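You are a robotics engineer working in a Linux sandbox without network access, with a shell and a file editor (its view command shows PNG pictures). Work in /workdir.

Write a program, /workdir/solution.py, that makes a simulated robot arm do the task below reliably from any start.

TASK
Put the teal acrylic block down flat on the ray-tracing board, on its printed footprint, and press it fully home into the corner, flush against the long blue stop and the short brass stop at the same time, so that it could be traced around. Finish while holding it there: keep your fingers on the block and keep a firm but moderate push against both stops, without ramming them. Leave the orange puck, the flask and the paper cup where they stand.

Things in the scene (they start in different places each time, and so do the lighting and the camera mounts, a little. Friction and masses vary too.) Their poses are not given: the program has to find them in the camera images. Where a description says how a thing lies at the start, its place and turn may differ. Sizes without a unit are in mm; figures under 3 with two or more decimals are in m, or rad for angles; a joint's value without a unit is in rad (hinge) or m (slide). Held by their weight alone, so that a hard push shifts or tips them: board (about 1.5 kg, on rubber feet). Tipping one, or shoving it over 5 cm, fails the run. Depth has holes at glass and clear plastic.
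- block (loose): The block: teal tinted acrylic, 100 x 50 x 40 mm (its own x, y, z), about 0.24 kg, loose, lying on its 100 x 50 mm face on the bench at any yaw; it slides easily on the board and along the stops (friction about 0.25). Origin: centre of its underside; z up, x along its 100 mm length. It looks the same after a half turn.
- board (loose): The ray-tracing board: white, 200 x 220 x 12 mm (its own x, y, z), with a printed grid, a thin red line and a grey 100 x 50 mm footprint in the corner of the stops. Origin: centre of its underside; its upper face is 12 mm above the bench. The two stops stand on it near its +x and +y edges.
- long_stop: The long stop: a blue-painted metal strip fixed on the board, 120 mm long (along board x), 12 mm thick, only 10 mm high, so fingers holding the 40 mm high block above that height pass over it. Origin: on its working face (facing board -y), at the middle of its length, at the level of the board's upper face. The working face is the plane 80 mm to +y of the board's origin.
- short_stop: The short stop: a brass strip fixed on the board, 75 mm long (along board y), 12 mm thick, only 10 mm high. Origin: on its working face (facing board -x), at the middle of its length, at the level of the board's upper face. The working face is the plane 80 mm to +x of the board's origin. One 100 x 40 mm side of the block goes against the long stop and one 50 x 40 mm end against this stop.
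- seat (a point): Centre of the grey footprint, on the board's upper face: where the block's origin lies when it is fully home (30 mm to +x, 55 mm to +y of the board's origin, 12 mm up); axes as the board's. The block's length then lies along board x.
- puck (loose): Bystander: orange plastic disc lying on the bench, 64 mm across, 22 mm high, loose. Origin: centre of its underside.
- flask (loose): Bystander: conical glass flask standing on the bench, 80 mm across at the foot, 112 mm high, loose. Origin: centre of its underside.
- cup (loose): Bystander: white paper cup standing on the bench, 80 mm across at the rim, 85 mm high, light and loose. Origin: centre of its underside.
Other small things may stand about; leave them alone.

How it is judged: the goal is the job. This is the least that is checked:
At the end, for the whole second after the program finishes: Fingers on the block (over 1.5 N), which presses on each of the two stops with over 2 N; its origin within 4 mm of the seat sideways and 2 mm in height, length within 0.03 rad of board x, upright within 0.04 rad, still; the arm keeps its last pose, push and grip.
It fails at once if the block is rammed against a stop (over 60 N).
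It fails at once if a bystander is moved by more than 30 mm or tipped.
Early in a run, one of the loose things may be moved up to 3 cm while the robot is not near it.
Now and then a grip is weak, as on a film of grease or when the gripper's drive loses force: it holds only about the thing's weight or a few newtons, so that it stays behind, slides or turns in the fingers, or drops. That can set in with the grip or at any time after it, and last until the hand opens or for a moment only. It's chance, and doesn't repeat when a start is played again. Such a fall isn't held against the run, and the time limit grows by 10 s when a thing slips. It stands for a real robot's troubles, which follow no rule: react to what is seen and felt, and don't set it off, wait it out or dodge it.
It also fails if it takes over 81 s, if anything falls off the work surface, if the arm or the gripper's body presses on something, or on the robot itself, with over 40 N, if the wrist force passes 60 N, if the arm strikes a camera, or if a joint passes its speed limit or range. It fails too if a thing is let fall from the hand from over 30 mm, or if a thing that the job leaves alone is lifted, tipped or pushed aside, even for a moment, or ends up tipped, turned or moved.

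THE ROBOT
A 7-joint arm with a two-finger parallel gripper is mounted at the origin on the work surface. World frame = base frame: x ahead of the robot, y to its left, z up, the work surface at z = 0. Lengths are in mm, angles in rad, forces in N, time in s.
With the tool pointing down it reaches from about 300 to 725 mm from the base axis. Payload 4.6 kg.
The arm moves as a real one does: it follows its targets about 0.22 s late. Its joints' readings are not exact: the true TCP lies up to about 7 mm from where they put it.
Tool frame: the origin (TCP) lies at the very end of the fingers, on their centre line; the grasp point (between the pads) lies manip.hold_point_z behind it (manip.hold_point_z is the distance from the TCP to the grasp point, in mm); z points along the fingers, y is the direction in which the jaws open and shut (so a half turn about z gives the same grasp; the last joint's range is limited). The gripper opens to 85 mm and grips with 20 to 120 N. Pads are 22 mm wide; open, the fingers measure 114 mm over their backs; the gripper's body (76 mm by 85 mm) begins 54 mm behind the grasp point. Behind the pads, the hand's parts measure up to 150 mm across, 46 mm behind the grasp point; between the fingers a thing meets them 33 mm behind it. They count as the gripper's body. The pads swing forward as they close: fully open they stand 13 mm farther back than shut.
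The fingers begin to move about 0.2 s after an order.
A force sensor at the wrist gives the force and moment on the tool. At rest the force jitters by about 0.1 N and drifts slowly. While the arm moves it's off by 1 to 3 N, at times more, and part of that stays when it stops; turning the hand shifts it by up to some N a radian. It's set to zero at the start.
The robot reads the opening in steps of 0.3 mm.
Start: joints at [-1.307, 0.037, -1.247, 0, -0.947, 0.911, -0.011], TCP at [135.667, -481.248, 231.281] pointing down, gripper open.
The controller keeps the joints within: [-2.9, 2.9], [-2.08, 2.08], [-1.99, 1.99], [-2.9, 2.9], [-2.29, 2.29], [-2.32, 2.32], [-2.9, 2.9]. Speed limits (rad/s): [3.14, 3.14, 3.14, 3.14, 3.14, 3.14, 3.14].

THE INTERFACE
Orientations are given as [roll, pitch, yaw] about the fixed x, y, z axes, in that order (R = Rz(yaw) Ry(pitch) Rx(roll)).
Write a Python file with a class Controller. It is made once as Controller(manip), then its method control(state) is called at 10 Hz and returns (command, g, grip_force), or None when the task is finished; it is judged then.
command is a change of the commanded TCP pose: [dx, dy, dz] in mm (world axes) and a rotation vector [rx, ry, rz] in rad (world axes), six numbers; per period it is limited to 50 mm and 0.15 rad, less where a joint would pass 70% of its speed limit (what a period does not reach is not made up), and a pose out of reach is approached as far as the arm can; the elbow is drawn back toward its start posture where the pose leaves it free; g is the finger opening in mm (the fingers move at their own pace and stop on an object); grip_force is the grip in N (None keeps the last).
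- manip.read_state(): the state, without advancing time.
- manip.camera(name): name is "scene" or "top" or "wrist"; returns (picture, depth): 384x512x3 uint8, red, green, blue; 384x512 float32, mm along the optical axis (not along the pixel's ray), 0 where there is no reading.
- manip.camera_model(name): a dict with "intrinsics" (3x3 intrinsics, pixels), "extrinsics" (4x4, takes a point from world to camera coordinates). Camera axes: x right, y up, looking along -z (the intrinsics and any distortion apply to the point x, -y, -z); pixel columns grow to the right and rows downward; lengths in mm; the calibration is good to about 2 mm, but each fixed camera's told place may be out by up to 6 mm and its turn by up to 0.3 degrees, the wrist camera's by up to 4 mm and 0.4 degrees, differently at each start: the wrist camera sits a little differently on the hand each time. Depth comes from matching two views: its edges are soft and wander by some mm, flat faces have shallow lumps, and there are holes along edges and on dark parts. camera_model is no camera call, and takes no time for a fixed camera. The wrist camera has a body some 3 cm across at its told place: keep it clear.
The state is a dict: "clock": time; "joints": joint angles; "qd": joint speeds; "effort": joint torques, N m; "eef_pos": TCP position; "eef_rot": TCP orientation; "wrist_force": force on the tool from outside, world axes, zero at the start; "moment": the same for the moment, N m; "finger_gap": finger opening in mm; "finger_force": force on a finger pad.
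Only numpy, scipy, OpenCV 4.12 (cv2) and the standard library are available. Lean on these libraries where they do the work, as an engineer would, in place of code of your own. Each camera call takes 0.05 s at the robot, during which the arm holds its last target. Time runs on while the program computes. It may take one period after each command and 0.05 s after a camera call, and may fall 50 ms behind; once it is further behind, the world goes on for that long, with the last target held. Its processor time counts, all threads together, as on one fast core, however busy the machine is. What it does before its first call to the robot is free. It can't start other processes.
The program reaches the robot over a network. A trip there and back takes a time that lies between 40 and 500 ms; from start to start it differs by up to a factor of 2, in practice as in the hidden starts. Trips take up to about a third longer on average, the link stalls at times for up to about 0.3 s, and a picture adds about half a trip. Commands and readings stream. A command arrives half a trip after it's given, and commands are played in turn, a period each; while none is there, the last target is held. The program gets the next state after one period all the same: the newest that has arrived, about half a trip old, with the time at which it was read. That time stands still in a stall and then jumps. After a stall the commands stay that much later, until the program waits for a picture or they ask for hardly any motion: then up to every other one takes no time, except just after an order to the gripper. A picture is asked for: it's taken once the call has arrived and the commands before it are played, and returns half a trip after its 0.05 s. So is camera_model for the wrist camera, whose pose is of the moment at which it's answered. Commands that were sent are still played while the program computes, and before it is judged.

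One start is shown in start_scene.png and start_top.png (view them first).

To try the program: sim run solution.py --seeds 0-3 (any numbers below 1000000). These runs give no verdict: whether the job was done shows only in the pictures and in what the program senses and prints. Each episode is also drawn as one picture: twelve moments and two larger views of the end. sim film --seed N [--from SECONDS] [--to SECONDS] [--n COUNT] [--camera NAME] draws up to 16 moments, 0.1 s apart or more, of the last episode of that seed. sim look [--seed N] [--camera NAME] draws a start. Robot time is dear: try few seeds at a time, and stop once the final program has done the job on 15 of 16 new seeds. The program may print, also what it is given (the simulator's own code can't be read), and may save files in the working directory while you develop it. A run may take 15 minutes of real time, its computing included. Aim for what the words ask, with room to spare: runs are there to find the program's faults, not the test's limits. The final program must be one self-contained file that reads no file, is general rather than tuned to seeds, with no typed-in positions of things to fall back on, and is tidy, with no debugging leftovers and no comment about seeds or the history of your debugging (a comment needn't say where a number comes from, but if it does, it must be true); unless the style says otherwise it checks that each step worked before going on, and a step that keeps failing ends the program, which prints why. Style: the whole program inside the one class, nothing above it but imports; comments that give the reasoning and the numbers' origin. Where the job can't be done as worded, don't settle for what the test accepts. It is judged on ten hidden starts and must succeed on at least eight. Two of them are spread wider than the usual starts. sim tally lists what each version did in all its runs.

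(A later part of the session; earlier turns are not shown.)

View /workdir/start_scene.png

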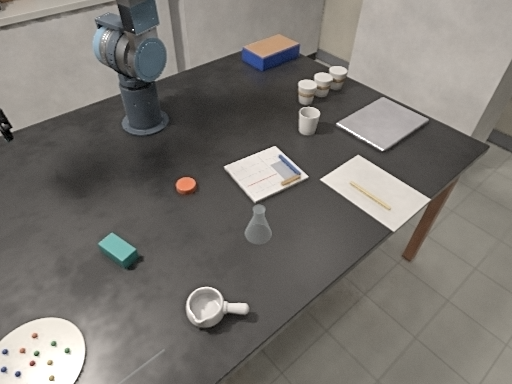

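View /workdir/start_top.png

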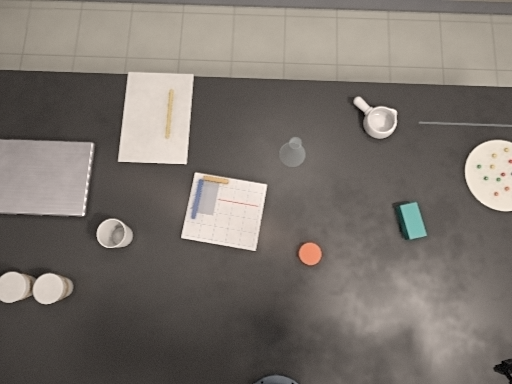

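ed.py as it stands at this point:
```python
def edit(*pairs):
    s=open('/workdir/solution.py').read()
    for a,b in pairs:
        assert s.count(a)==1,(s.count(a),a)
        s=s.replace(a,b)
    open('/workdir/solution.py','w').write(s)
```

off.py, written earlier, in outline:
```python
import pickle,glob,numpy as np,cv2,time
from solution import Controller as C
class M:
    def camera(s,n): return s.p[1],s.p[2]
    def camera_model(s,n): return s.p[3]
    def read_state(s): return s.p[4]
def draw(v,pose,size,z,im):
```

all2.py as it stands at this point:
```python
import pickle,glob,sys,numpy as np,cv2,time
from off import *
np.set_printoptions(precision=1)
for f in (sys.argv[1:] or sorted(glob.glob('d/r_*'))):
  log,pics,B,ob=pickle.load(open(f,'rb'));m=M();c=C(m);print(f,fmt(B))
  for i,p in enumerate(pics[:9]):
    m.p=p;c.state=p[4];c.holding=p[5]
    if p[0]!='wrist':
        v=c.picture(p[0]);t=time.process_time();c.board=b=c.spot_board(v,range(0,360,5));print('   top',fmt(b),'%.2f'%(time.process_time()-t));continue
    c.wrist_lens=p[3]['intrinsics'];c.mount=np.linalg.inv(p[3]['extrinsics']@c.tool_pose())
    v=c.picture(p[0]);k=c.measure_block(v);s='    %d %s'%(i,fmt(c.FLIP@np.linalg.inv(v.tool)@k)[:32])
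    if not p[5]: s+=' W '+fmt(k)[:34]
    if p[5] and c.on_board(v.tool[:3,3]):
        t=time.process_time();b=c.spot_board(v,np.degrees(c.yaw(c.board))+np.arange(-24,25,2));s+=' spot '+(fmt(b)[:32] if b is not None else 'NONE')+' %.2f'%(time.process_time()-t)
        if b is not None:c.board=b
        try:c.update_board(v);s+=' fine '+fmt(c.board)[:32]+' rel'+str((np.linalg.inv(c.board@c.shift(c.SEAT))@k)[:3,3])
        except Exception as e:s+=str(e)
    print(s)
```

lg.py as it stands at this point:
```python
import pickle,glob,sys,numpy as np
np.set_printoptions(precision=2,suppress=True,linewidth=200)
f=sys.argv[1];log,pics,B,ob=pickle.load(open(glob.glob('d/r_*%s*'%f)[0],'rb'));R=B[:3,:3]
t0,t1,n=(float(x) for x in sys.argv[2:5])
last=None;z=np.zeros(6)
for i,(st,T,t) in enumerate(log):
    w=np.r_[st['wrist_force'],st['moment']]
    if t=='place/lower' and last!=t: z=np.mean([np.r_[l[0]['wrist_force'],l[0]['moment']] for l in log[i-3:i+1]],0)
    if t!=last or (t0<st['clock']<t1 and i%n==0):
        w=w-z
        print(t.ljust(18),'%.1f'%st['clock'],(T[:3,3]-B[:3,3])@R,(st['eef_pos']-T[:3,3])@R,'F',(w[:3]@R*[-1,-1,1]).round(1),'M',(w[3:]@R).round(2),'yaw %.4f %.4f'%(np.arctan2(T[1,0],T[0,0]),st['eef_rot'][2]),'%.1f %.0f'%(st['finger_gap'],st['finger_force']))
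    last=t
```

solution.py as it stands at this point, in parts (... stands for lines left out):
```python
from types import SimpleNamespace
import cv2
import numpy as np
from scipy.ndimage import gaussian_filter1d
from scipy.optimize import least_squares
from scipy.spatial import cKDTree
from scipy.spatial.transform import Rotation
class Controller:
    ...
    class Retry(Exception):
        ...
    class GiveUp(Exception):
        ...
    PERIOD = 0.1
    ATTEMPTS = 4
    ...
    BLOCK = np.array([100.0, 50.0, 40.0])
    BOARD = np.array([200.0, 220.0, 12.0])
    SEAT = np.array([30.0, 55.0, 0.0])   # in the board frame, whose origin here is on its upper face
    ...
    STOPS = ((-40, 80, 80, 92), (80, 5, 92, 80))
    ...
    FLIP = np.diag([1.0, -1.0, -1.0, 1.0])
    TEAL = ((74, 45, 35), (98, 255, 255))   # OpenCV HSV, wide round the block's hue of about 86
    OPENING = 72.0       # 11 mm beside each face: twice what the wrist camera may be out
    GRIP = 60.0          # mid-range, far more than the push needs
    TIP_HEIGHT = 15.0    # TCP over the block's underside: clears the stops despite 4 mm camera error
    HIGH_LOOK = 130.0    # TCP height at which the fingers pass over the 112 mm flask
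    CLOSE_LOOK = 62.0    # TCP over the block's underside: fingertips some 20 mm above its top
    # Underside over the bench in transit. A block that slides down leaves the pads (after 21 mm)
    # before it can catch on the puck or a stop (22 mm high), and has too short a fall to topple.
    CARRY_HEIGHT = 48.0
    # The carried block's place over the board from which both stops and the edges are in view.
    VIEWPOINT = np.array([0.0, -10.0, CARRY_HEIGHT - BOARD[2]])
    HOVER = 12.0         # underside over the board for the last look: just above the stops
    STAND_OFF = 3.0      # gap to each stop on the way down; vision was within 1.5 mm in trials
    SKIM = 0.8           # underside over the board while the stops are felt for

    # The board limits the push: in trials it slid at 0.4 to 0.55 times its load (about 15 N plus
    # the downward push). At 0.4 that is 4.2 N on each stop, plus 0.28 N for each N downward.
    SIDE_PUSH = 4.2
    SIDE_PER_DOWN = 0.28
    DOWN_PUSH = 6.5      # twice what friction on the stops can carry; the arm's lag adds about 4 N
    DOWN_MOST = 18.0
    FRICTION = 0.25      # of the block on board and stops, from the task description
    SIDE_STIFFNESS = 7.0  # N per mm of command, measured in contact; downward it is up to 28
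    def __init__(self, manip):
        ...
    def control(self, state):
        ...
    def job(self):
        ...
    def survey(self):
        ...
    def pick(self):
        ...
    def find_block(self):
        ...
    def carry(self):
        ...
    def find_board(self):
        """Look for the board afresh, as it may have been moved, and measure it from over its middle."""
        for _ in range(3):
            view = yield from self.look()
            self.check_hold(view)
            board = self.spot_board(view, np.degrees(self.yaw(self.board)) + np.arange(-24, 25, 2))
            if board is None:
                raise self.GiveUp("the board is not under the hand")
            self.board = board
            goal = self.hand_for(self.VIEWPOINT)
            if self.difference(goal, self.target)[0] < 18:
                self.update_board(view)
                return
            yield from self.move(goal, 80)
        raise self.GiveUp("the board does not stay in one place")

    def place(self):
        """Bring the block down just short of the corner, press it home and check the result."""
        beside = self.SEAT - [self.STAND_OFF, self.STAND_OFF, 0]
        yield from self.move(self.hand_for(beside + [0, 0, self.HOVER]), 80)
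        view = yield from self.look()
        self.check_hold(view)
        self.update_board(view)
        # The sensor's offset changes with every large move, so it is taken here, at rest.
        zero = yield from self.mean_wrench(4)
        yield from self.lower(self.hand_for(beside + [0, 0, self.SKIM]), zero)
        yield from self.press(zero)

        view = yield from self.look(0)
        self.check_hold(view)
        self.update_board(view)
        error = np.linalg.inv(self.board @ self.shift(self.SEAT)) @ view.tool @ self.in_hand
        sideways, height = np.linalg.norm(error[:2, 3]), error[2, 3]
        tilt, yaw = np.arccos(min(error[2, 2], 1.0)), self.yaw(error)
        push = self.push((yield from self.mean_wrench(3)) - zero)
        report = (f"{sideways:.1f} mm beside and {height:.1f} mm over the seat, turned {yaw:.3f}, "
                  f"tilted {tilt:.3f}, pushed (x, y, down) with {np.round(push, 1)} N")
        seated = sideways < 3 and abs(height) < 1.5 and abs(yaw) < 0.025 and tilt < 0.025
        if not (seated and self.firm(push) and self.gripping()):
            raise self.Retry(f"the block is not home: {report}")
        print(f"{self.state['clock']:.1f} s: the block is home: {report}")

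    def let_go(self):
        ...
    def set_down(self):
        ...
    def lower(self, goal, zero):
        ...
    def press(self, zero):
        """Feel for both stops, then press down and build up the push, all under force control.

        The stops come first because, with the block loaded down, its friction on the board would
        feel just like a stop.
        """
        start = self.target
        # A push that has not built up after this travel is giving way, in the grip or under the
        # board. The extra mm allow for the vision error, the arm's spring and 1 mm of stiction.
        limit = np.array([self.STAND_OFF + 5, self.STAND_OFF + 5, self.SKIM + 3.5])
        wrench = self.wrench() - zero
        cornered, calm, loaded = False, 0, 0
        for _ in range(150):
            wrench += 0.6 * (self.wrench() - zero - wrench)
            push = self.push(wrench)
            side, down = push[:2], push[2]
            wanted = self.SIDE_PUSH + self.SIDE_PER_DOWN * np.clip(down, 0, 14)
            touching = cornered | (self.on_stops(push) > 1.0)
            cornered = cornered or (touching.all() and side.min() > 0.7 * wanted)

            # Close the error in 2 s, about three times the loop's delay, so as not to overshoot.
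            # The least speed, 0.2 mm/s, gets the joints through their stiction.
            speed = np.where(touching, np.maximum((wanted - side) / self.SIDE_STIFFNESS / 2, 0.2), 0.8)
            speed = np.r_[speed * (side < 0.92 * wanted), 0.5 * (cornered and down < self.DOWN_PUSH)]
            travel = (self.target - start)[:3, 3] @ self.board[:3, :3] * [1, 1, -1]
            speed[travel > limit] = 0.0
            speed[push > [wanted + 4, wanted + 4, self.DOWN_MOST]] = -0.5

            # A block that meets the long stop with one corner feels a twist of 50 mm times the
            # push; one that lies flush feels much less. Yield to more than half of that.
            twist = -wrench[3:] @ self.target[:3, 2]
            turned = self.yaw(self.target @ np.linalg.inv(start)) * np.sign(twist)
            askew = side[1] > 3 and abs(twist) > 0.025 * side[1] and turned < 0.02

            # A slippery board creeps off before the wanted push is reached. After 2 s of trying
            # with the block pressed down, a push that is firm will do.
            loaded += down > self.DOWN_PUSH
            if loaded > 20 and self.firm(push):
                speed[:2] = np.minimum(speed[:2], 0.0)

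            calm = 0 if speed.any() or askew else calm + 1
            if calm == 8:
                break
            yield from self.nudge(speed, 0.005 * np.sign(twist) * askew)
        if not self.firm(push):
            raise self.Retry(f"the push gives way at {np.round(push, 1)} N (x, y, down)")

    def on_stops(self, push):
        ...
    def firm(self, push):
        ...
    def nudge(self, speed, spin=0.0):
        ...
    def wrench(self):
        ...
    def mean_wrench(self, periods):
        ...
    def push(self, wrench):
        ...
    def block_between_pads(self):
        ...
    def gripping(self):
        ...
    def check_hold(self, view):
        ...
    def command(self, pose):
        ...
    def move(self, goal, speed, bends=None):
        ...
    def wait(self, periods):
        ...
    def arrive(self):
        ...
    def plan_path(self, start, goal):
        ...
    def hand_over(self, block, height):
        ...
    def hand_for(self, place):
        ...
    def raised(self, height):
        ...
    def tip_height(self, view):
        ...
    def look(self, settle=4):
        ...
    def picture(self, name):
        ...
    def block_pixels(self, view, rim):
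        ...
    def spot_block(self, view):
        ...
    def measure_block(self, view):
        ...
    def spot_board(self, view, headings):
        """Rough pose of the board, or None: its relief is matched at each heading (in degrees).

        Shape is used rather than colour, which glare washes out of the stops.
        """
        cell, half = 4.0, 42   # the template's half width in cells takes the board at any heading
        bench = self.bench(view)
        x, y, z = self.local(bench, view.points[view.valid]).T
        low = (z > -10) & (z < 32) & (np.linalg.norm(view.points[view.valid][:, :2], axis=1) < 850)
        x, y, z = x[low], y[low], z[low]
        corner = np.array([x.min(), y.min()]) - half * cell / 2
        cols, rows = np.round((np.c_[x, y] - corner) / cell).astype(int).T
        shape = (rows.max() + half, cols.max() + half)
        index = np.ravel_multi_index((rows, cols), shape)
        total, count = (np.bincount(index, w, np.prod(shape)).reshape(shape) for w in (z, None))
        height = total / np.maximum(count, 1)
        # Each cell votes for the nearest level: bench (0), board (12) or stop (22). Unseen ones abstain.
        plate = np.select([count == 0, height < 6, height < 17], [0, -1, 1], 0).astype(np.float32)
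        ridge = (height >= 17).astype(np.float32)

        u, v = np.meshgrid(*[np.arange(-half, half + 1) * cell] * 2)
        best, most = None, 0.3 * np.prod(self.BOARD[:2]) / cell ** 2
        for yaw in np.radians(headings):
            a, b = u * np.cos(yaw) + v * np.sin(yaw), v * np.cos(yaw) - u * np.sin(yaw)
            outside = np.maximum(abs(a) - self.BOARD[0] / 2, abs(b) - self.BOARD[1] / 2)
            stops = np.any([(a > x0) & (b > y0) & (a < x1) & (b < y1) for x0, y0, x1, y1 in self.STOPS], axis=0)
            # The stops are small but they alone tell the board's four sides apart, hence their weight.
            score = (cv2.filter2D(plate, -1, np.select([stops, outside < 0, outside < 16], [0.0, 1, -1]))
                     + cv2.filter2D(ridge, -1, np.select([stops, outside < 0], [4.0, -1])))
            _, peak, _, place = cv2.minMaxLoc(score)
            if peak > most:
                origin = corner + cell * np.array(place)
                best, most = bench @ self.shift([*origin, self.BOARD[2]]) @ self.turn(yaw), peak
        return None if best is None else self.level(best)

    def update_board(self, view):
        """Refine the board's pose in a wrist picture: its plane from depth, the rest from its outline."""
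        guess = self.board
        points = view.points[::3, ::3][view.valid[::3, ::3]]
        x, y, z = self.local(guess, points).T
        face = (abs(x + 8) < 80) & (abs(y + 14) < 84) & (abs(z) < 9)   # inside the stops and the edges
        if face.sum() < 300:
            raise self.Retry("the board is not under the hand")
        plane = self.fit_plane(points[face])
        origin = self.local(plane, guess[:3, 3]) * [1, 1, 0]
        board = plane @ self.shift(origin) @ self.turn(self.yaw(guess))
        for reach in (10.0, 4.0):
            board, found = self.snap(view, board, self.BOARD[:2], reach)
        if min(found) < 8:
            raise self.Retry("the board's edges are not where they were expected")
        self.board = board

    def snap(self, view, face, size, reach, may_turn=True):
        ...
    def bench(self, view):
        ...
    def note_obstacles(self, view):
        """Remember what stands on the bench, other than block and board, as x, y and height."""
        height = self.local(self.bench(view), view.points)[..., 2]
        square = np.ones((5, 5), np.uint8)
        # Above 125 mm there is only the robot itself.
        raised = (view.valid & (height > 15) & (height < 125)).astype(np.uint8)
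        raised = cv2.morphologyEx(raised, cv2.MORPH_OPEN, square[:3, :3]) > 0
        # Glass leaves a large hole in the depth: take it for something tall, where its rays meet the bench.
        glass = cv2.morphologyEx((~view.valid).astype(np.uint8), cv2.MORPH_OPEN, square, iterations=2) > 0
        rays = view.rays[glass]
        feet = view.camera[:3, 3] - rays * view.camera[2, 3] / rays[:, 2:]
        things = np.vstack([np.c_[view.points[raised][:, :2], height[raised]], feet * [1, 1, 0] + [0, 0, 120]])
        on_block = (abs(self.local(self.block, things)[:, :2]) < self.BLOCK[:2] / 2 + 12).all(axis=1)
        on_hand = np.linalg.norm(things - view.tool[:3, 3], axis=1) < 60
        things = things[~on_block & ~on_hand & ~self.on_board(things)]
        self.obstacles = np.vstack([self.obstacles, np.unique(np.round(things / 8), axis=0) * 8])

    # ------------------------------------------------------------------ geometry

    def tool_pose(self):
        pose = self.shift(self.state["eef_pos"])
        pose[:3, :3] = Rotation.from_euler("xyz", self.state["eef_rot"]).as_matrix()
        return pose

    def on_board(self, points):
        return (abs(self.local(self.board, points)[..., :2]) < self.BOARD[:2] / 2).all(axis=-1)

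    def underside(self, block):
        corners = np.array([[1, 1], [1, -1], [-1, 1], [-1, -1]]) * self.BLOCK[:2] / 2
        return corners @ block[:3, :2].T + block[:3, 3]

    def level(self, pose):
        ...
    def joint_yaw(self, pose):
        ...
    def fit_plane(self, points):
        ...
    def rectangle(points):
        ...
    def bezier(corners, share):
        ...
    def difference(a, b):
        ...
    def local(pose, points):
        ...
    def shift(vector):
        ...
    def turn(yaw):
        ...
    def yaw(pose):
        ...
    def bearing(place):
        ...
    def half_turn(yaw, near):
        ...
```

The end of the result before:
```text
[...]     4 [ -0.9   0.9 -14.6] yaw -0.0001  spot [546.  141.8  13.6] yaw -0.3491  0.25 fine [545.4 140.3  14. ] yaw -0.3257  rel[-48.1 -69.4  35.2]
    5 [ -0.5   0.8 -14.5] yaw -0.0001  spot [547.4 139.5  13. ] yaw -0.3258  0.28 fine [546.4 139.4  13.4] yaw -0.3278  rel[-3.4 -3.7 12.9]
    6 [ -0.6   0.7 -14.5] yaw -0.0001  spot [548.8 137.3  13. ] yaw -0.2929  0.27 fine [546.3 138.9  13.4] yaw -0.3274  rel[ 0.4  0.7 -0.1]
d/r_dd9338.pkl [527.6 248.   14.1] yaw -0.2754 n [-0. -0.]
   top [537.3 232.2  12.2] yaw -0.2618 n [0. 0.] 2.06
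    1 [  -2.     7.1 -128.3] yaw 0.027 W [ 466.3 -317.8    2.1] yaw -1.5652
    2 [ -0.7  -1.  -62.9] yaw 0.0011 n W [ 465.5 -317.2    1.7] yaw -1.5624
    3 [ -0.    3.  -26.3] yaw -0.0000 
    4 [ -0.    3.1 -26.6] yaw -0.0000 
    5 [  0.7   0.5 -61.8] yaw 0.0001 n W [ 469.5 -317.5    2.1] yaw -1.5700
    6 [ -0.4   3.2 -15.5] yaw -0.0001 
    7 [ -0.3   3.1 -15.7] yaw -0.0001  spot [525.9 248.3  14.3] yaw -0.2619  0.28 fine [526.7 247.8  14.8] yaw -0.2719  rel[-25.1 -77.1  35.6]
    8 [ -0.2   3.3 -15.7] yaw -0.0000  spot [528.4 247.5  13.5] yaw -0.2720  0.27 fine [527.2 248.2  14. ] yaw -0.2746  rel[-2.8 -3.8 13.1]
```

```bash
cd /workdir; python3 - <<'E'
from ed import edit
s=open('solution.py').read()
def seg(a,b): i=s.index(a); return s[i:s.index(b,i)]
edit(('cell, half = 4.0, 42 ','cell, half = 5.0, 34 '),
(seg('            score = (cv2.filter2D','            _, peak'),'''            score = sum(cv2.matchTemplate(votes, template.astype(np.float32), cv2.TM_CCORR)
                        for votes, template in ((plate, np.select([stops, outside < 0, outside < 16], [0, 1, -1])),
                                                (ridge, np.select([stops, outside < 0], [4, -1]))))
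'''),
('origin = corner + cell * np.array(place)','origin = corner + cell * (np.array(place) + half)'),
('''- half * cell / 2
''','''- half * cell
'''),
('(rows.max() + half, cols.max() + half)','(rows.max() + half + 1, cols.max() + half + 1)'),
('''            self.check_hold(view)
            board = self.spot_board''','''            board = self.spot_board'''),
('''            self.board = board
            goal =''','''            self.board = board
            self.check_hold(view)
            goal ='''),
('[0.0, -10.0, CARRY','[0.0, -20.0, CARRY'))
E
cat > mg.py <<'E'
import pickle,glob,numpy as np,cv2,time
from off import *
np.set_printoptions(precision=1)
mm=cv2.minMaxLoc;pk=[]
def f(s): o=mm(s);pk.append(o[1]);return o
cv2.minMaxLoc=f
m=M();c=C(m);P=[]
for g in sorted(glob.glob('d/p_*')):
    d=pickle.load(open(g,'rb'));P+=[(n,*d[n],d['st']) for n in('top','scene')]
P+=[pickle.load(open(g,'rb'))[1][0] for g in sorted(glob.glob('d/r_*'))]
for p in P:
    m.p=p;c.state=p[4];v=c.picture(p[0]);pk.clear();t=time.process_time();b=c.spot_board(v,range(0,360,5));t=time.process_time()-t
    a=np.array(pk);i=a.argmax();print(p[0],fmt(b)[:34],'%.2f s'%t,'best',int(a[i]),'others',[int(np.roll(a,-i-k+4)[:9].max()) for k in(18,36,54)],'min 528',fmt(c.spot_block(v))[:34])
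E
OMP_NUM_THREADS=1 OPENBLAS_NUM_THREADS=1 python3 mg.py; OMP_NUM_THREADS=1 python3 all2.py d/r_b3fc14.pkl d/r_d2a247.pkl
```

```text
top [432.7 101.4  14.5] yaw -0.3491 n  0.33 s best 2363 others [1535, 1871, 1547] min 528 [ 595.4 -293.2    0. ] yaw -0.0664
scene [422.5 107.6  10.7] yaw -0.3491 n  0.56 s best 1865 others [1369, 1489, 1379] min 528 [ 580.1 -280.8    0. ] yaw -0.0417
top [457.1 354.4   7.4] yaw 0.3491 n [ 0.30 s best 2325 others [1537, 1821, 1547] min 528 [ 569.6 -304.1    0. ] yaw -1.5608
scene [459.2 342.9   9.1] yaw 0.3491 n [ 0.56 s best 1611 others [1219, 1292, 1225] min 528 [ 566.6 -309.7    0. ] yaw -1.6019
top [549.3 224.2  13.8] yaw -0.1745 n  0.30 s best 2315 others [1551, 1846, 1580] min 528 [ 539.8 -196.2    0. ] yaw -1.1996
top [433.8 103.   14.4] yaw -0.3491 n  0.30 s best 2403 others [1527, 1881, 1583] min 528 [ 595.5 -293.2    0. ] yaw -0.0664
top [456.3 350.2   7.4] yaw 0.3491 n [ 0.32 s best 2320 others [1509, 1798, 1558] min 528 [ 569.7 -306.     0. ] yaw -1.5908
top [395.  239.   11.3] yaw 0.0873 n [ 0.32 s best 2445 others [1680, 1959, 1638] min 528 [ 561.  -328.5    0. ] yaw 0.6688 
top [535.9 142.7   8.3] yaw -0.3491 n  0.33 s best 2376 others [1560, 1908, 1563] min 528 [ 552.3 -289.7    0. ] yaw -1.2614
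top [594.7 116.9  11. ] yaw -0.3491 n  0.33 s best 2322 others [1568, 1881, 1578] min 528 [ 486.8 -150.3    0. ] yaw 0.6870 
top [453.1 181.1  10.4] yaw -0.0873 n  0.33 s best 2362 others [1572, 1864, 1594] min 528 [ 578.4 -198.8    0. ] yaw -1.5136
top [395.  239.   11.3] yaw 0.0873 n [ 0.32 s best 2445 others [1680, 1959, 1638] min 528 [ 561.  -328.5    0. ] yaw 0.6688 
top [453.1 181.1  10.4] yaw -0.0873 n  0.31 s best 2362 others [1572, 1864, 1594] min 528 [ 578.4 -198.8    0. ] yaw -1.5136
top [557.5 215.   14. ] yaw 0.2618 n [ 0.32 s best 2342 others [1565, 1868, 1564] min 528 [ 479.2 -139.     0. ] yaw -1.1143
top [480.2 168.8  11.4] yaw 0.2618 n [ 0.32 s best 2325 others [1596, 1838, 1574] min 528 [595.6 -70.    0. ] yaw 0.8162 n [
top [445.7 223.1  11.2] yaw -0.1745 n  0.32 s best 2408 others [1550, 1928, 1631] min 528 [ 544.9 -179.6    0. ] yaw 1.0703 
top [535.9 142.7   8.3] yaw -0.3491 n  0.33 s best 2376 others [1560, 1908, 1563] min 528 [ 552.3 -289.7    0. ] yaw -1.2614
top [539.3 236.2  12.2] yaw -0.2618 n  0.32 s best 2281 others [1521, 1825, 1575] min 528 [ 459.4 -319.2    0. ] yaw -1.5924
d/r_b3fc14.pkl [426.1 150.8  16.4] yaw 0.2238 n [-0. -0.]
   top [480.2 168.8  11.4] yaw 0.2618 n [0. 0.] 0.33
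    1 [   2.8   22.8 -125.1] yaw -0.00 W [580.8 -52.7   5.2] yaw 0.8126 n [
    2 [ -0.5   1.1 -62.6] yaw 0.0018 n W [579.7 -52.5   5. ] yaw 0.8127 n [
    3 [ -0.5  -1.2 -15.4] yaw 0.0001 n
    4 [ -0.3  -1.5 -15.4] yaw 0.0001 n spot [478.4 165.2  16.8] yaw 0.2269 n 0.11 fine [477.1 162.9  17.3] yaw 0.2284 n rel[-38.6 -64.8  36.2]
    5 [ -0.3  -1.5 -15.4] yaw 0.0001 n spot [479.5 161.3  17. ] yaw 0.2285 n 0.10 fine [477.6 162.6  17.4] yaw 0.2297 n rel[-38.7 -64.2  36.1]
    6 [  1.9  -0.3 -62.1] yaw 0.0038 n W [471.9 151.7  17.2] yaw 0.2167 n [
    7 [ -1.3  -1.2 -15.7] yaw 0.0000 n spot [476.5 163.8  17.1] yaw 0.2297 n 0.10 fine [477.2 162.1  17.6] yaw 0.2296 n rel[-38.6 -65.4  11.1]
    8 [ -1.1  -1.1 -15.7] yaw 0.0000 n spot [478.9 165.4  16.9] yaw 0.2296 n 0.11 fine [477.4 162.7  17.4] yaw 0.2299 n rel[-38.6 -63.9  36. ]
d/r_d2a247.pkl [546.4 139.1  13.4] yaw -0.3280 n [-0. -0.]
   top [535.9 142.7   8.3] yaw -0.3491 n [0. 0.] 0.31
    1 [   1.6    6.7 -128.3] yaw 0.025 W [ 559.  -292.3    2. ] yaw -1.2266
    2 [ -0.2  -0.4 -63.8] yaw 0.0027 n W [ 558.5 -292.4    0.7] yaw -1.2257
    3 [ -1.1   0.6 -14.6] yaw -0.0000 
    4 [ -0.9   0.9 -14.6] yaw -0.0001  spot [546.  139.8  13.6] yaw -0.3142  0.10 fine [545.4 140.3  14. ] yaw -0.3255  rel[-48.1 -69.4  35.2]
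    5 [ -0.5   0.8 -14.5] yaw -0.0001  spot [548.4 139.5  13. ] yaw -0.3256  0.11 fine [546.4 139.5  13.4] yaw -0.3279  rel[-3.4 -3.7 12.9]
    6 [ -0.6   0.7 -14.5] yaw -0.0001  spot [545.8 138.3  12.9] yaw -0.3280  0.10 fine [546.3 138.9  13.4] yaw -0.3275  rel[ 0.4  0.7 -0.1]
```

```bash
cd /workdir; cat solution.py tail.py > dev.py; sim run dev.py --seeds 7,9,12,13,14,15 | grep -v drawn
```

```text
seed 7: ran (39.87 s, 0.15 s of it while the program computed)
  peaks (forces smoothed over 0.04 s; joint_speed as a share of its limit): {'wrist_N': 17.18, 'joint_speed': 0.22}
  printed:
    d/r_b471cf.pkl
    38.3 s: the block is home: 0.4 mm beside and 0.1 mm over the seat, turned -0.004, tilted 0.003, pushed (x, y, down) with [8.8 7.5 8.5] N
seed 9: ran (33.89 s, 0.17 s of it while the program computed)
  peaks (forces smoothed over 0.04 s; joint_speed as a share of its limit): {'wrist_N': 18.15, 'joint_speed': 0.31}
  printed:
    d/r_332e31.pkl
    32.4 s: the block is home: 0.7 mm beside and -0.2 mm over the seat, turned 0.002, tilted 0.003, pushed (x, y, down) with [ 9.9  7.5 10.1] N
seed 12: ran (34.02 s, 0.19 s of it while the program computed)
  peaks (forces smoothed over 0.04 s; joint_speed as a share of its limit): {'wrist_N': 16.87, 'joint_speed': 0.26}
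  printed:
    d/r_efd078.pkl
    32.5 s: the block is home: 0.8 mm beside and 0.2 mm over the seat, turned 0.001, tilted 0.005, pushed (x, y, down) with [8.8 7.4 9. ] N
seed 13: ran (34.28 s, 0.21 s of it while the program computed)
  peaks (forces smoothed over 0.04 s; joint_speed as a share of its limit): {'wrist_N': 20.72, 'joint_speed': 0.32}
  printed:
    d/r_a99d4d.pkl
    32.7 s: the block is home: 0.6 mm beside and 0.0 mm over the seat, turned -0.010, tilted 0.002, pushed (x, y, down) with [ 9.5  8.4 13.1] N
seed 14: ran (32.36 s, 0.15 s of it while the program computed)
  peaks (forces smoothed over 0.04 s; joint_speed as a share of its limit): {'wrist_N': 18.24, 'joint_speed': 0.24}
  printed:
    d/r_89cd7d.pkl
    30.8 s: the block is home: 0.8 mm beside and -0.1 mm over the seat, turned 0.002, tilted 0.001, pushed (x, y, down) with [ 9.8  7.7 10.5] N
seed 15: ran (35.53 s, 0.18 s of it while the program computed)
  peaks (forces smoothed over 0.04 s; joint_speed as a share of its limit): {'wrist_N': 22.16, 'joint_speed': 0.22}
  printed:
    d/r_714c5f.pkl
    34.0 s: the block is home: 0.5 mm beside and 0.1 mm over the seat, turned -0.000, tilted 0.001, pushed (x, y, down) with [10.6  9.  16.7] N
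6 run
```

```bash
cd /workdir; cat > pl.py <<'E'
import pickle,glob,sys,numpy as np,cv2
from off import *
ims=[]
for f in sys.argv[1:]:
  log,pics,B,ob=pickle.load(open(f'd/r_{f}.pkl','rb'));m=M();c=C(m);m.p=pics[0];c.state=pics[0][4];v=c.picture('top');im=v.rgb[...,::-1].copy()
  def px(P):
    q=C.local(v.camera,P);return np.round(np.c_[v.lens[0,2]+v.lens[0,0]*q[:,0]/-q[:,2],v.lens[1,2]-v.lens[1,1]*q[:,1]/-q[:,2]]).astype(int)
  for o,u in zip(ob,px(ob*[1,1,0])): cv2.circle(im,tuple(map(int,u)),0,(0,0,255) if o[2]>30 else (0,255,255),-1)
  P=np.array([l[0]['eef_pos'] for l in log if l[2].startswith('carry')])
  cv2.polylines(im,[px(P*[1,1,0])],False,(0,255,0),1);draw(v,B,c.BOARD[:2],0,im)
  from scipy.spatial import cKDTree as K
  print(f,'min dist any %.0f tall %.0f'%(K(ob[:,:2]).query(P[:,:2])[0].min(),K(ob[ob[:,2]>30,:2]).query(P[:,:2])[0].min()),'maxz %.0f'%P[:,2].max())
  ims.append(im)
ims+=[im*0]*(-len(ims)%3)
cv2.imwrite('m.png',np.vstack([np.hstack(ims[i:i+3]) for i in range(0,len(ims),3)]))
E
python3 pl.py b471cf 332e31 efd078 a99d4d 89cd7d 714c5f 3e8de3 7a1f8d 52f8e5; python3 lg.py a99d4d 23 40 3 | grep -A99 place/press;  python3 lg.py 714c5f 26 40 3 | grep -A99 place/press
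```

View /workdir/m.png

```text
b471cf min dist any 87 tall 98 maxz 69
332e31 min dist any 132 tall 132 maxz 69
efd078 min dist any 7 tall 91 maxz 70
a99d4d min dist any 48 tall 119 maxz 69
89cd7d min dist any 66 tall 148 maxz 68
714c5f min dist any 50 tall 50 maxz 71
3e8de3 min dist any 116 tall 143 maxz 67
7a1f8d min dist any 130 tall 205 maxz 68
52f8e5 min dist any 49 tall 107 maxz 71
place/press        22.4 [28.48 53.55 15.96] [-0.06 -0.21  1.41] F [-0.3 -0.4  0.5] M [-0. -0. -0.] yaw -0.1854 -0.1853 48.9 62
place/press        23.1 [29.04 54.11 15.96] [-0.64 -0.77  0.03] F [-0.4 -0.3 -0.1] M [ 0.01 -0.01 -0.  ] yaw -0.1854 -0.1853 48.9 62
place/press        23.4 [29.2  54.27 15.96] [-0.49 -0.74 -0.13] F [-0.2 -0.2 -0.1] M [ 0.01 -0.01 -0.01] yaw -0.1854 -0.1853 48.9 62
place/press        23.7 [29.44 54.51 15.96] [-0.22 -0.71  0.16] F [-0.2 -0.1 -0.1] M [-0.02 -0.    0.01] yaw -0.1854 -0.1856 48.9 62
place/press        24.0 [29.68 54.75 15.96] [-0.28 -0.84  0.22] F [ 0.1 -0.1 -0.1] M [-0.  0.  0.] yaw -0.1854 -0.1858 48.9 62
place/press        24.3 [29.92 54.99 15.96] [-0.41 -0.76  0.22] F [ 0.2 -0.4 -0. ] M [ 0.   -0.02 -0.  ] yaw -0.1854 -0.1856 48.9 62
place/press        24.6 [30.16 55.23 15.96] [-0.45 -0.69  0.22] F [-0. -0. -0.] M [-0.   -0.01 -0.  ] yaw -0.1854 -0.1854 48.9 62
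place/press        24.9 [30.4  55.47 15.96] [-0.44 -0.68  0.23] F [ 0.2  0.2 -0.2] M [-0.   -0.01 -0.  ] yaw -0.1854 -0.1854 48.9 62
place/press        25.2 [30.64 55.71 15.96] [-0.46 -0.69  0.24] F [-0.1  0.1  0. ] M [-0.01 -0.01 -0.01] yaw -0.1854 -0.1854 48.9 62
place/press        25.5 [30.87 55.95 15.96] [-0.45 -0.68  0.23] F [ 0.1  0.1 -0.1] M [-0.01  0.02  0.  ] yaw -0.1854 -0.1854 48.9 62
place/press        25.8 [31.11 56.19 15.96] [-0.62 -0.76  0.18] F [1.5 0.6 0.3] M [-0.07  0.26 -0.05] yaw -0.1854 -0.1855 48.9 62
place/press        26.1 [31.17 56.43 15.96] [-0.6  -0.83  0.11] F [3.4 0.9 0.7] M [-0.17  0.68 -0.11] yaw -0.1854 -0.1855 48.9 62
place/press        26.4 [31.19 56.67 15.96] [-0.55 -0.91  0.06] F [5.5 1.1 0.9] M [-0.27  1.1  -0.19] yaw -0.1854 -0.1856 48.9 62
place/press        26.7 [31.19 56.91 15.96] [-0.53 -0.96  0.01] F [5.5 1.6 0.5] M [-0.3   1.12 -0.19] yaw -0.1854 -0.1856 48.9 62
place/press        26.9 [31.19 57.07 15.96] [-0.53 -0.98 -0.01] F [5.6 1.5 0.4] M [-0.32  1.12 -0.2 ] yaw -0.1854 -0.1856 48.9 62
place/press        27.3 [31.19 57.25 15.96] [-0.54 -0.94 -0.05] F [4.8 3.  0.1] M [-0.63  1.02 -0.23] yaw -0.1854 -0.1859 48.9 62
place/press        27.6 [31.19 57.29 15.81] [-0.56 -0.92  0.08] F [4.5 4.3 0.5] M [-0.89  0.94 -0.25] yaw -0.1869 -0.1862 48.9 62
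place/press        27.9 [31.19 57.29 15.66] [-0.56 -0.87  0.2 ] F [4.5 5.  1. ] M [-1.07  0.88 -0.26] yaw -0.1884 -0.1867 48.9 62
place/press        28.2 [31.19 57.29 15.51] [-0.55 -0.81  0.29] F [4.7 5.2 1.7] M [-1.05  0.9  -0.26] yaw -0.1899 -0.1880 48.9 62
place/press        28.5 [31.19 57.29 15.36] [-0.53 -0.76  0.37] F [4.5 4.7 2. ] M [-0.94  0.87 -0.23] yaw -0.1914 -0.1893 48.9 62
place/press        28.8 [31.19 57.31 15.21] [-0.52 -0.74  0.43] F [4.3 4.2 1.8] M [-0.83  0.83 -0.22] yaw -0.1929 -0.1907 48.9 62
place/press        29.1 [31.25 57.37 15.06] [-0.55 -0.75  0.52] F [4.  3.4 1.9] M [-0.74  0.79 -0.21] yaw -0.1944 -0.1920 48.9 62
place/press        29.4 [31.31 57.43 14.91] [-0.59 -0.76  0.57] F [3.7 3.2 1.7] M [-0.66  0.73 -0.18] yaw -0.1959 -0.1934 48.9 62
place/press        29.7 [31.37 57.49 14.76] [-0.66 -0.75  0.54] F [4.2 3.8 2.7] M [-0.69  0.74 -0.16] yaw -0.1974 -0.1948 48.9 63
place/press        30.0 [31.39 57.55 14.61] [-0.67 -0.8   0.64] F [6.3 5.3 6.9] M [-0.96  1.17 -0.03] yaw -0.1979 -0.1961 48.9 63
place/press        30.3 [31.39 57.57 14.61] [-0.63 -0.78  0.63] F [ 8.3  7.2 10.5] M [-1.28  1.56  0.16] yaw -0.1979 -0.1970 48.9 64
place/press        30.6 [31.39 57.57 14.61] [-0.63 -0.78  0.6 ] F [ 9.3  8.4 13.1] M [-1.51  1.76  0.23] yaw -0.1969 -0.1973 48.9 64
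place/press        30.9 [31.39 57.57 14.61] [-0.63 -0.78  0.59] F [ 9.5  8.4 13.2] M [-1.55  1.79  0.24] yaw -0.1954 -0.1974 48.9 64
place/press        31.2 [31.39 57.57 14.61] [-0.64 -0.77  0.59] F [ 9.7  8.7 13.1] M [-1.56  1.8   0.23] yaw -0.1939 -0.1973 48.9 64
place/press        31.5 [31.39 57.57 14.61] [-0.63 -0.79  0.59] F [ 9.6  8.7 13. ] M [-1.55  1.8   0.01] yaw -0.1939 -0.1965 48.9 64
place/press        31.8 [31.39 57.57 14.61] [-0.63 -0.78  0.59] F [ 9.5  8.3 12.9] M [-1.54  1.79 -0.14] yaw -0.1939 -0.1957 48.9 64
place/mean_wrench  32.0 [31.39 57.57 14.61] [-0.63 -0.78  0.59] F [ 9.6  8.3 13.1] M [-1.55  1.8  -0.18] yaw -0.1939 -0.1956 48.9 64
place/mean_wrench  32.5 [31.39 57.57 14.61] [-0.63 -0.78  0.59] F [ 9.6  8.5 13.2] M [-1.53  1.79 -0.18] yaw -0.1939 -0.1956 48.9 64
                   32.7 [31.39 57.57 14.61] [-0.63 -0.78  0.59] F [ 9.6  8.5 13.1] M [-1.53  1.79 -0.17] yaw -0.1939 -0.1956 48.9 64
place/press        22.5 [27.39 48.76 16.12] [ 0.01 -0.26  1.38] F [-0.  -0.2  0.2] M [-0.01 -0.01 -0.01] yaw -0.3598 -0.3599 48.9 62
place/press        26.2 [30.36 51.72 16.12] [-0.38 -0.6   0.24] F [ 0.3 -0.2  0. ] M [ 0.   -0.01  0.01] yaw -0.3598 -0.3598 48.9 62
place/press        26.5 [30.6  51.96 16.12] [-0.38 -0.6   0.24] F [0.2 0.  0.2] M [-0.02 -0.01  0.01] yaw -0.3598 -0.3598 48.9 62
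place/press        26.8 [30.84 52.2  16.12] [-0.51 -0.76  0.18] F [0.9 0.8 0.3] M [-0.24  0.15  0.02] yaw -0.3598 -0.3598 48.9 62
place/press        27.1 [30.96 52.32 16.12] [-0.58 -0.85  0.09] F [3.  3.  1.5] M [-0.7   0.59  0.05] yaw -0.3598 -0.3598 48.9 62
place/press        27.4 [31.02 52.38 15.97] [-0.62 -0.89  0.16] F [4.4 4.5 2.4] M [-0.99  0.86  0.03] yaw -0.3598 -0.3597 48.9 63
place/press        27.7 [31.02 52.38 15.82] [-0.6  -0.89  0.26] F [5.1 4.9 2.3] M [-1.07  0.94  0.03] yaw -0.3598 -0.3598 48.9 63
place/press        28.0 [31.02 52.38 15.67] [-0.6  -0.88  0.25] F [5.2 5.4 2.6] M [-1.08  0.99  0.03] yaw -0.3598 -0.3597 48.9 63
place/press        28.3 [31.02 52.38 15.52] [-0.6  -0.89  0.32] F [5.1 5.1 2.6] M [-1.08  0.99  0.04] yaw -0.3598 -0.3597 48.9 63
place/press        28.6 [31.02 52.38 15.37] [-0.59 -0.89  0.39] F [5.3 5.  2.4] M [-1.07  0.99  0.03] yaw -0.3598 -0.3598 48.9 63
place/press        28.9 [31.01 52.38 15.22] [-0.59 -0.89  0.45] F [5.1 5.1 2.4] M [-1.06  0.98  0.05] yaw -0.3598 -0.3598 48.9 63
place/press        29.2 [31.01 52.38 15.07] [-0.6  -0.89  0.53] F [5.3 5.2 2.4] M [-1.04  0.98  0.05] yaw -0.3598 -0.3597 48.9 63
place/press        29.5 [31.01 52.38 14.92] [-0.6  -0.89  0.6 ] F [5.3 4.9 2.5] M [-1.04  0.97  0.03] yaw -0.3598 -0.3598 48.9 63
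place/press        29.8 [31.01 52.38 14.77] [-0.6  -0.9   0.69] F [5.3 4.9 3. ] M [-1.03  1.02  0.03] yaw -0.3598 -0.3598 48.9 63
place/press        30.1 [31.01 52.38 14.62] [-0.61 -0.89  0.81] F [6.2 4.9 4. ] M [-1.02  1.15  0.04] yaw -0.3598 -0.3598 48.9 63
place/press        30.4 [31.01 52.42 14.47] [-0.61 -0.93  0.92] F [7.2 4.9 5.2] M [-1.    1.28  0.04] yaw -0.3598 -0.3597 48.9 63
place/press        30.7 [31.01 52.48 14.32] [-0.62 -0.99  1.04] F [8.  5.  6.6] M [-1.    1.4   0.04] yaw -0.3598 -0.3598 48.9 63
place/press        31.0 [31.01 52.54 14.32] [-0.63 -1.05  0.98] F [9.  5.4 9.3] M [-1.04  1.59  0.04] yaw -0.3598 -0.3597 48.9 63
place/press        31.3 [31.01 52.6  14.32] [-0.62 -1.11  0.96] F [ 9.6  6.  12.5] M [-1.18  1.73  0.03] yaw -0.3598 -0.3597 48.9 64
place/press        31.6 [31.01 52.66 14.32] [-0.61 -1.17  0.94] F [10.4  6.5 14.4] M [-1.24  1.82  0.03] yaw -0.3598 -0.3598 48.9 64
place/press        31.9 [31.01 52.72 14.32] [-0.62 -1.21  0.94] F [10.8  7.4 16.1] M [-1.43  1.96  0.05] yaw -0.3598 -0.3597 48.9 64
place/press        32.2 [31.01 52.72 14.32] [-0.6  -1.2   0.92] F [12.1  8.7 17.5] M [-1.7   2.18  0.04] yaw -0.3598 -0.3597 48.9 64
place/press        32.5 [30.91 52.72 14.32] [-0.48 -1.18  0.92] F [11.5  9.3 17.9] M [-1.8   2.11  0.04] yaw -0.3598 -0.3597 48.9 65
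place/press        32.8 [30.91 52.72 14.32] [-0.45 -1.15  0.92] F [10.5  8.6 16.9] M [-1.73  1.91  0.02] yaw -0.3598 -0.3598 48.9 64
place/press        33.1 [30.91 52.72 14.32] [-0.45 -1.15  0.93] F [10.5  9.  16.6] M [-1.73  1.9   0.01] yaw -0.3598 -0.3597 48.9 64
place/mean_wrench  33.2 [30.91 52.72 14.32] [-0.45 -1.15  0.93] F [10.5  8.8 16.9] M [-1.74  1.9   0.03] yaw -0.3598 -0.3598 48.9 64
place/mean_wrench  33.9 [30.91 52.72 14.32] [-0.45 -1.15  0.93] F [10.6  9.1 16.7] M [-1.74  1.91  0.01] yaw -0.3598 -0.3598 48.9 64
                   34.0 [30.91 52.72 14.32] [-0.46 -1.15  0.92] F [10.6  8.8 16.8] M [-1.74  1.9   0.03] yaw -0.3598 -0.3598 48.9 64
```

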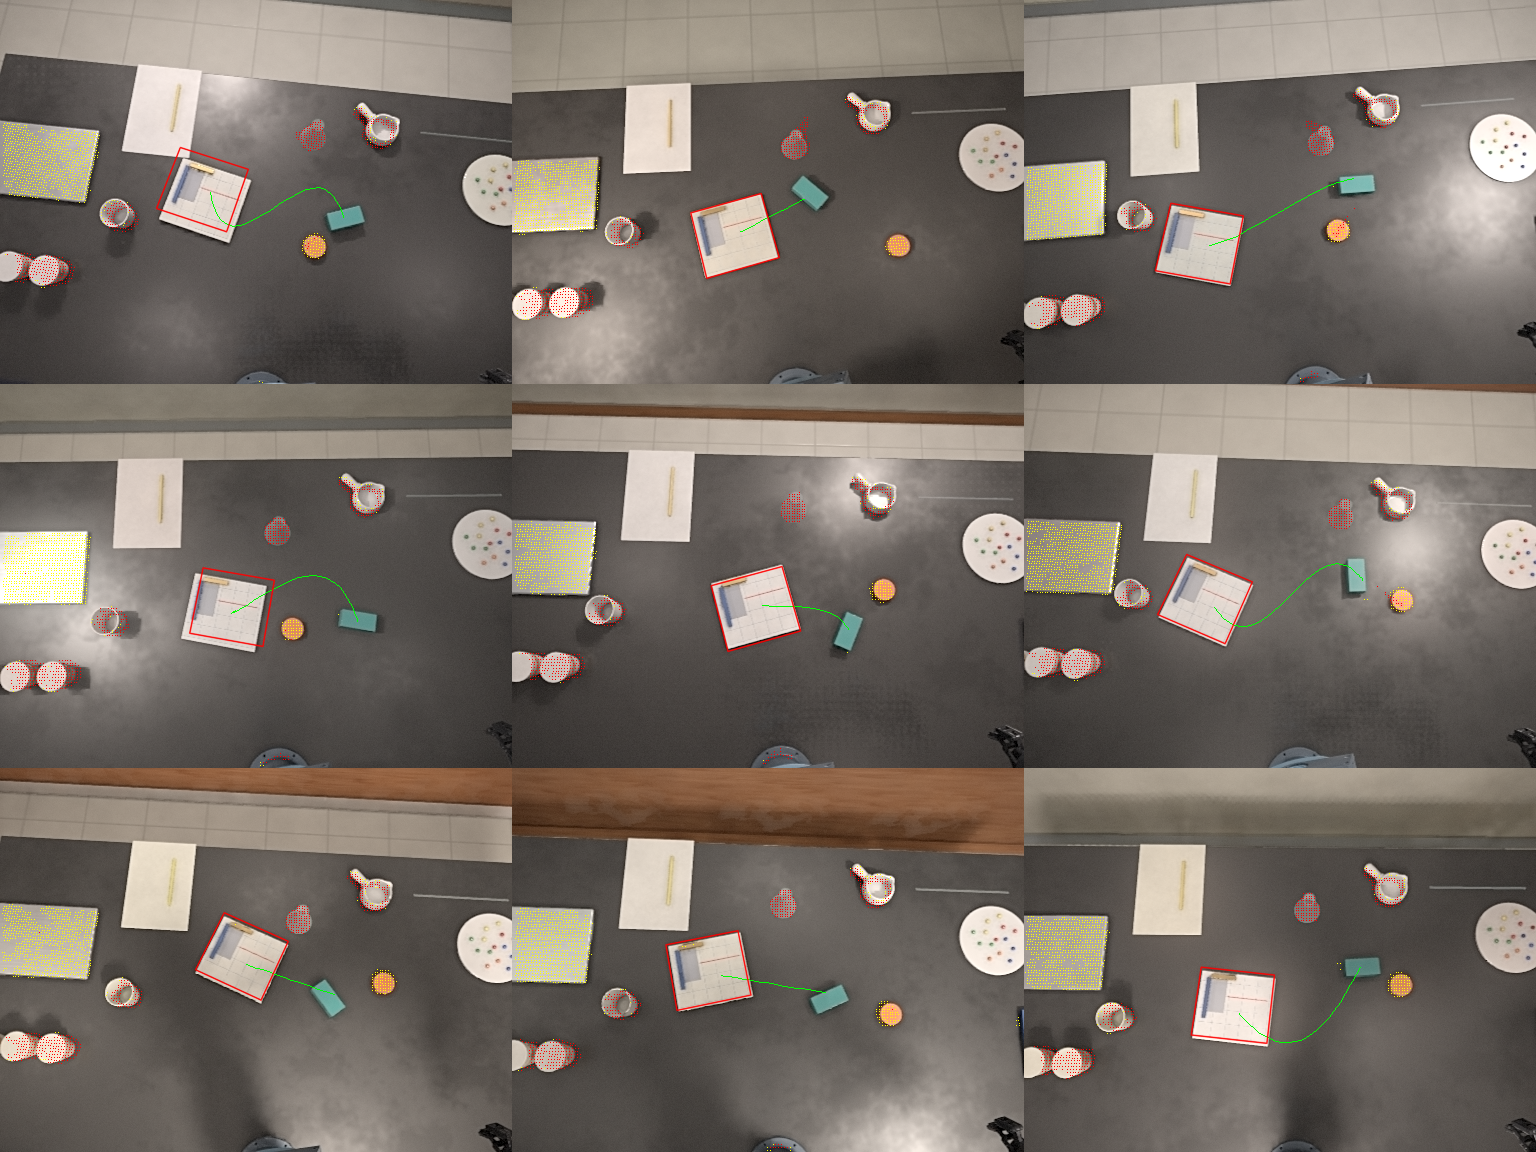

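```bash
cd /workdir; python3 - <<'E'
from ed import edit
s=open('solution.py').read()
def seg(a,b): i=s.index(a); return s[i:s.index(b,i)]
edit((seg('        square = np.ones((5, 5)','        rays = view.rays[glass]'),'''        kernel = np.ones((3, 3), np.uint8)
        # Above 125 mm there is only the robot itself, whose blurred edges must be left out too.
        robot = cv2.dilate((view.valid & (height > 125)).astype(np.uint8), kernel, iterations=6) > 0
        raised = (view.valid & (height > 15) & ~robot).astype(np.uint8)
        raised = cv2.morphologyEx(raised, cv2.MORPH_OPEN, kernel) > 0
        # Glass leaves a large hole in the depth: take it for something tall, where its rays meet the bench.
        glass = cv2.morphologyEx((~view.valid & ~robot).astype(np.uint8), cv2.MORPH_OPEN, kernel, iterations=3) > 0
'''),
(seg('        on_block = ','        self.obstacles = np.vstack'),'''        on_block = (abs(self.local(self.block, things)[:, :2]) < self.BLOCK[:2] / 2 + 18).all(axis=1)
        things = things[~on_block & ~self.on_board(things, margin=25)]
'''),
('''    def on_board(self, points):
        return (abs(self.local(self.board, points)[..., :2]) < self.BOARD[:2] / 2).all(axis=-1)''','''    def on_board(self, points, margin=0.0):
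        return (abs(self.local(self.board, points)[..., :2]) < self.BOARD[:2] / 2 + margin).all(axis=-1)'''),
(seg('            touching = cornered |','            # Close the error'),'''            touching = cornered | (self.on_stops(push) > 1.0)
            # A block that meets the long stop with one corner feels a twist of 50 mm times the
            # push; one that lies flush feels much less. Yield to more than half of that.
            twist = -wrench[3:] @ self.target[:3, 2]
            turned = self.yaw(self.target @ np.linalg.inv(start)) * np.sign(twist)
            askew = not cornered and side[1] > 2.5 and abs(twist) > 0.025 * side[1] and turned < 0.02
            cornered = cornered or (touching.all() and side.min() > 0.7 * wanted and not askew)

'''),
(seg('''            # A block that meets the long stop with one corner feels a twist of 50 mm times the
            # push; one that lies flush feels much less. Yield to more than half of that.
            twist = -wrench[3:] @ self.target[:3, 2]
            turned = self.yaw(self.target @ np.linalg.inv(start)) * np.sign(twist)
            askew = side[1] > 3''','            # A slippery board'),''),
('0.005 * np.sign(twist)','0.004 * np.sign(twist)'),
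('for _ in range(150):','for _ in range(180):'),
)
E
cat > inj.py <<'E'

_C=Controller
class Controller(_C):
    _n=0
    def control(s,st):
        r=super().control(st)
        if r is None: return r
        if s._n==0 and s.holding and s._log[-1][2]=='carry/move' and st['eef_pos'][2]>55:
            q=s.local(s.board,st['eef_pos'])
            if max(abs(q[0])-100,abs(q[1])-110)<DIST: s._n=1; print('  [inject drop]',st['clock'],q)
        if 0<s._n<4: s._n+=1; return r[0],54.0,r[2]
        return r
E
for p in "16 110" "17 75" "18 200"; do set -- $p; cat solution.py tail.py > dev.py; sed "s/DIST/$2/" inj.py >> dev.py; sim run dev.py --seeds $1; done
```

```text
seed 16: ran (46.49 s, 0.17 s of it while the program computed)
  peaks (forces smoothed over 0.04 s; joint_speed as a share of its limit): {'wrist_N': 19.66, 'joint_speed': 0.28}
  printed:
    d/r_b1dc7d.pkl
      [inject drop] 11.7 [-109.64127125 -202.69058321   52.22149797]
      [low finger force] 12.2 s 0.0 N gap 53.7
    12.6 s: the block has left the hand
    44.9 s: the block is home: 0.9 mm beside and -0.1 mm over the seat, turned 0.005, tilted 0.002, pushed (x, y, down) with [10.1  6.8  9.5] N
seed 16 drawn, picture: /workdir/pics/film_27_16.png
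1 run
seed 17: ran (47.54 s, 0.09 s of it while the program computed)
  peaks (forces smoothed over 0.04 s; joint_speed as a share of its limit): {'wrist_N': 18.15, 'joint_speed': 0.24}
  printed:
    d/r_690903.pkl
      [inject drop] 11.75 [ -44.3869131  -178.17349721   51.58438118]
      [low finger force] 12.3 s 1.7 N gap 50.2
    13.2 s: the block is not seen in the hand
    13.2 s: the block has left the hand
    45.9 s: the block is home: 0.7 mm beside and -0.0 mm over the seat, turned -0.001, tilted 0.000, pushed (x, y, down) with [ 8.8  7.7 13.2] N
seed 17 drawn, picture: /workdir/pics/film_28_17.png
1 run
seed 18: ran (45.32 s, 0.19 s of it while the program computed)
  peaks (forces smoothed over 0.04 s; joint_speed as a share of its limit): {'wrist_N': 17.02, 'joint_speed': 0.33}
  printed:
    d/r_acc65e.pkl
      [inject drop] 11.5 [  41.62398657 -292.37085457   51.83467037]
      [low finger force] 12.1 s 0.0 N gap 53.9
    12.5 s: the block has left the hand
    43.7 s: the block is home: 0.9 mm beside and -0.0 mm over the seat, turned -0.005, tilted 0.000, pushed (x, y, down) with [8.5 7.5 8.9] N
seed 18 drawn, picture: /workdir/pics/film_29_18.png
1 run
```

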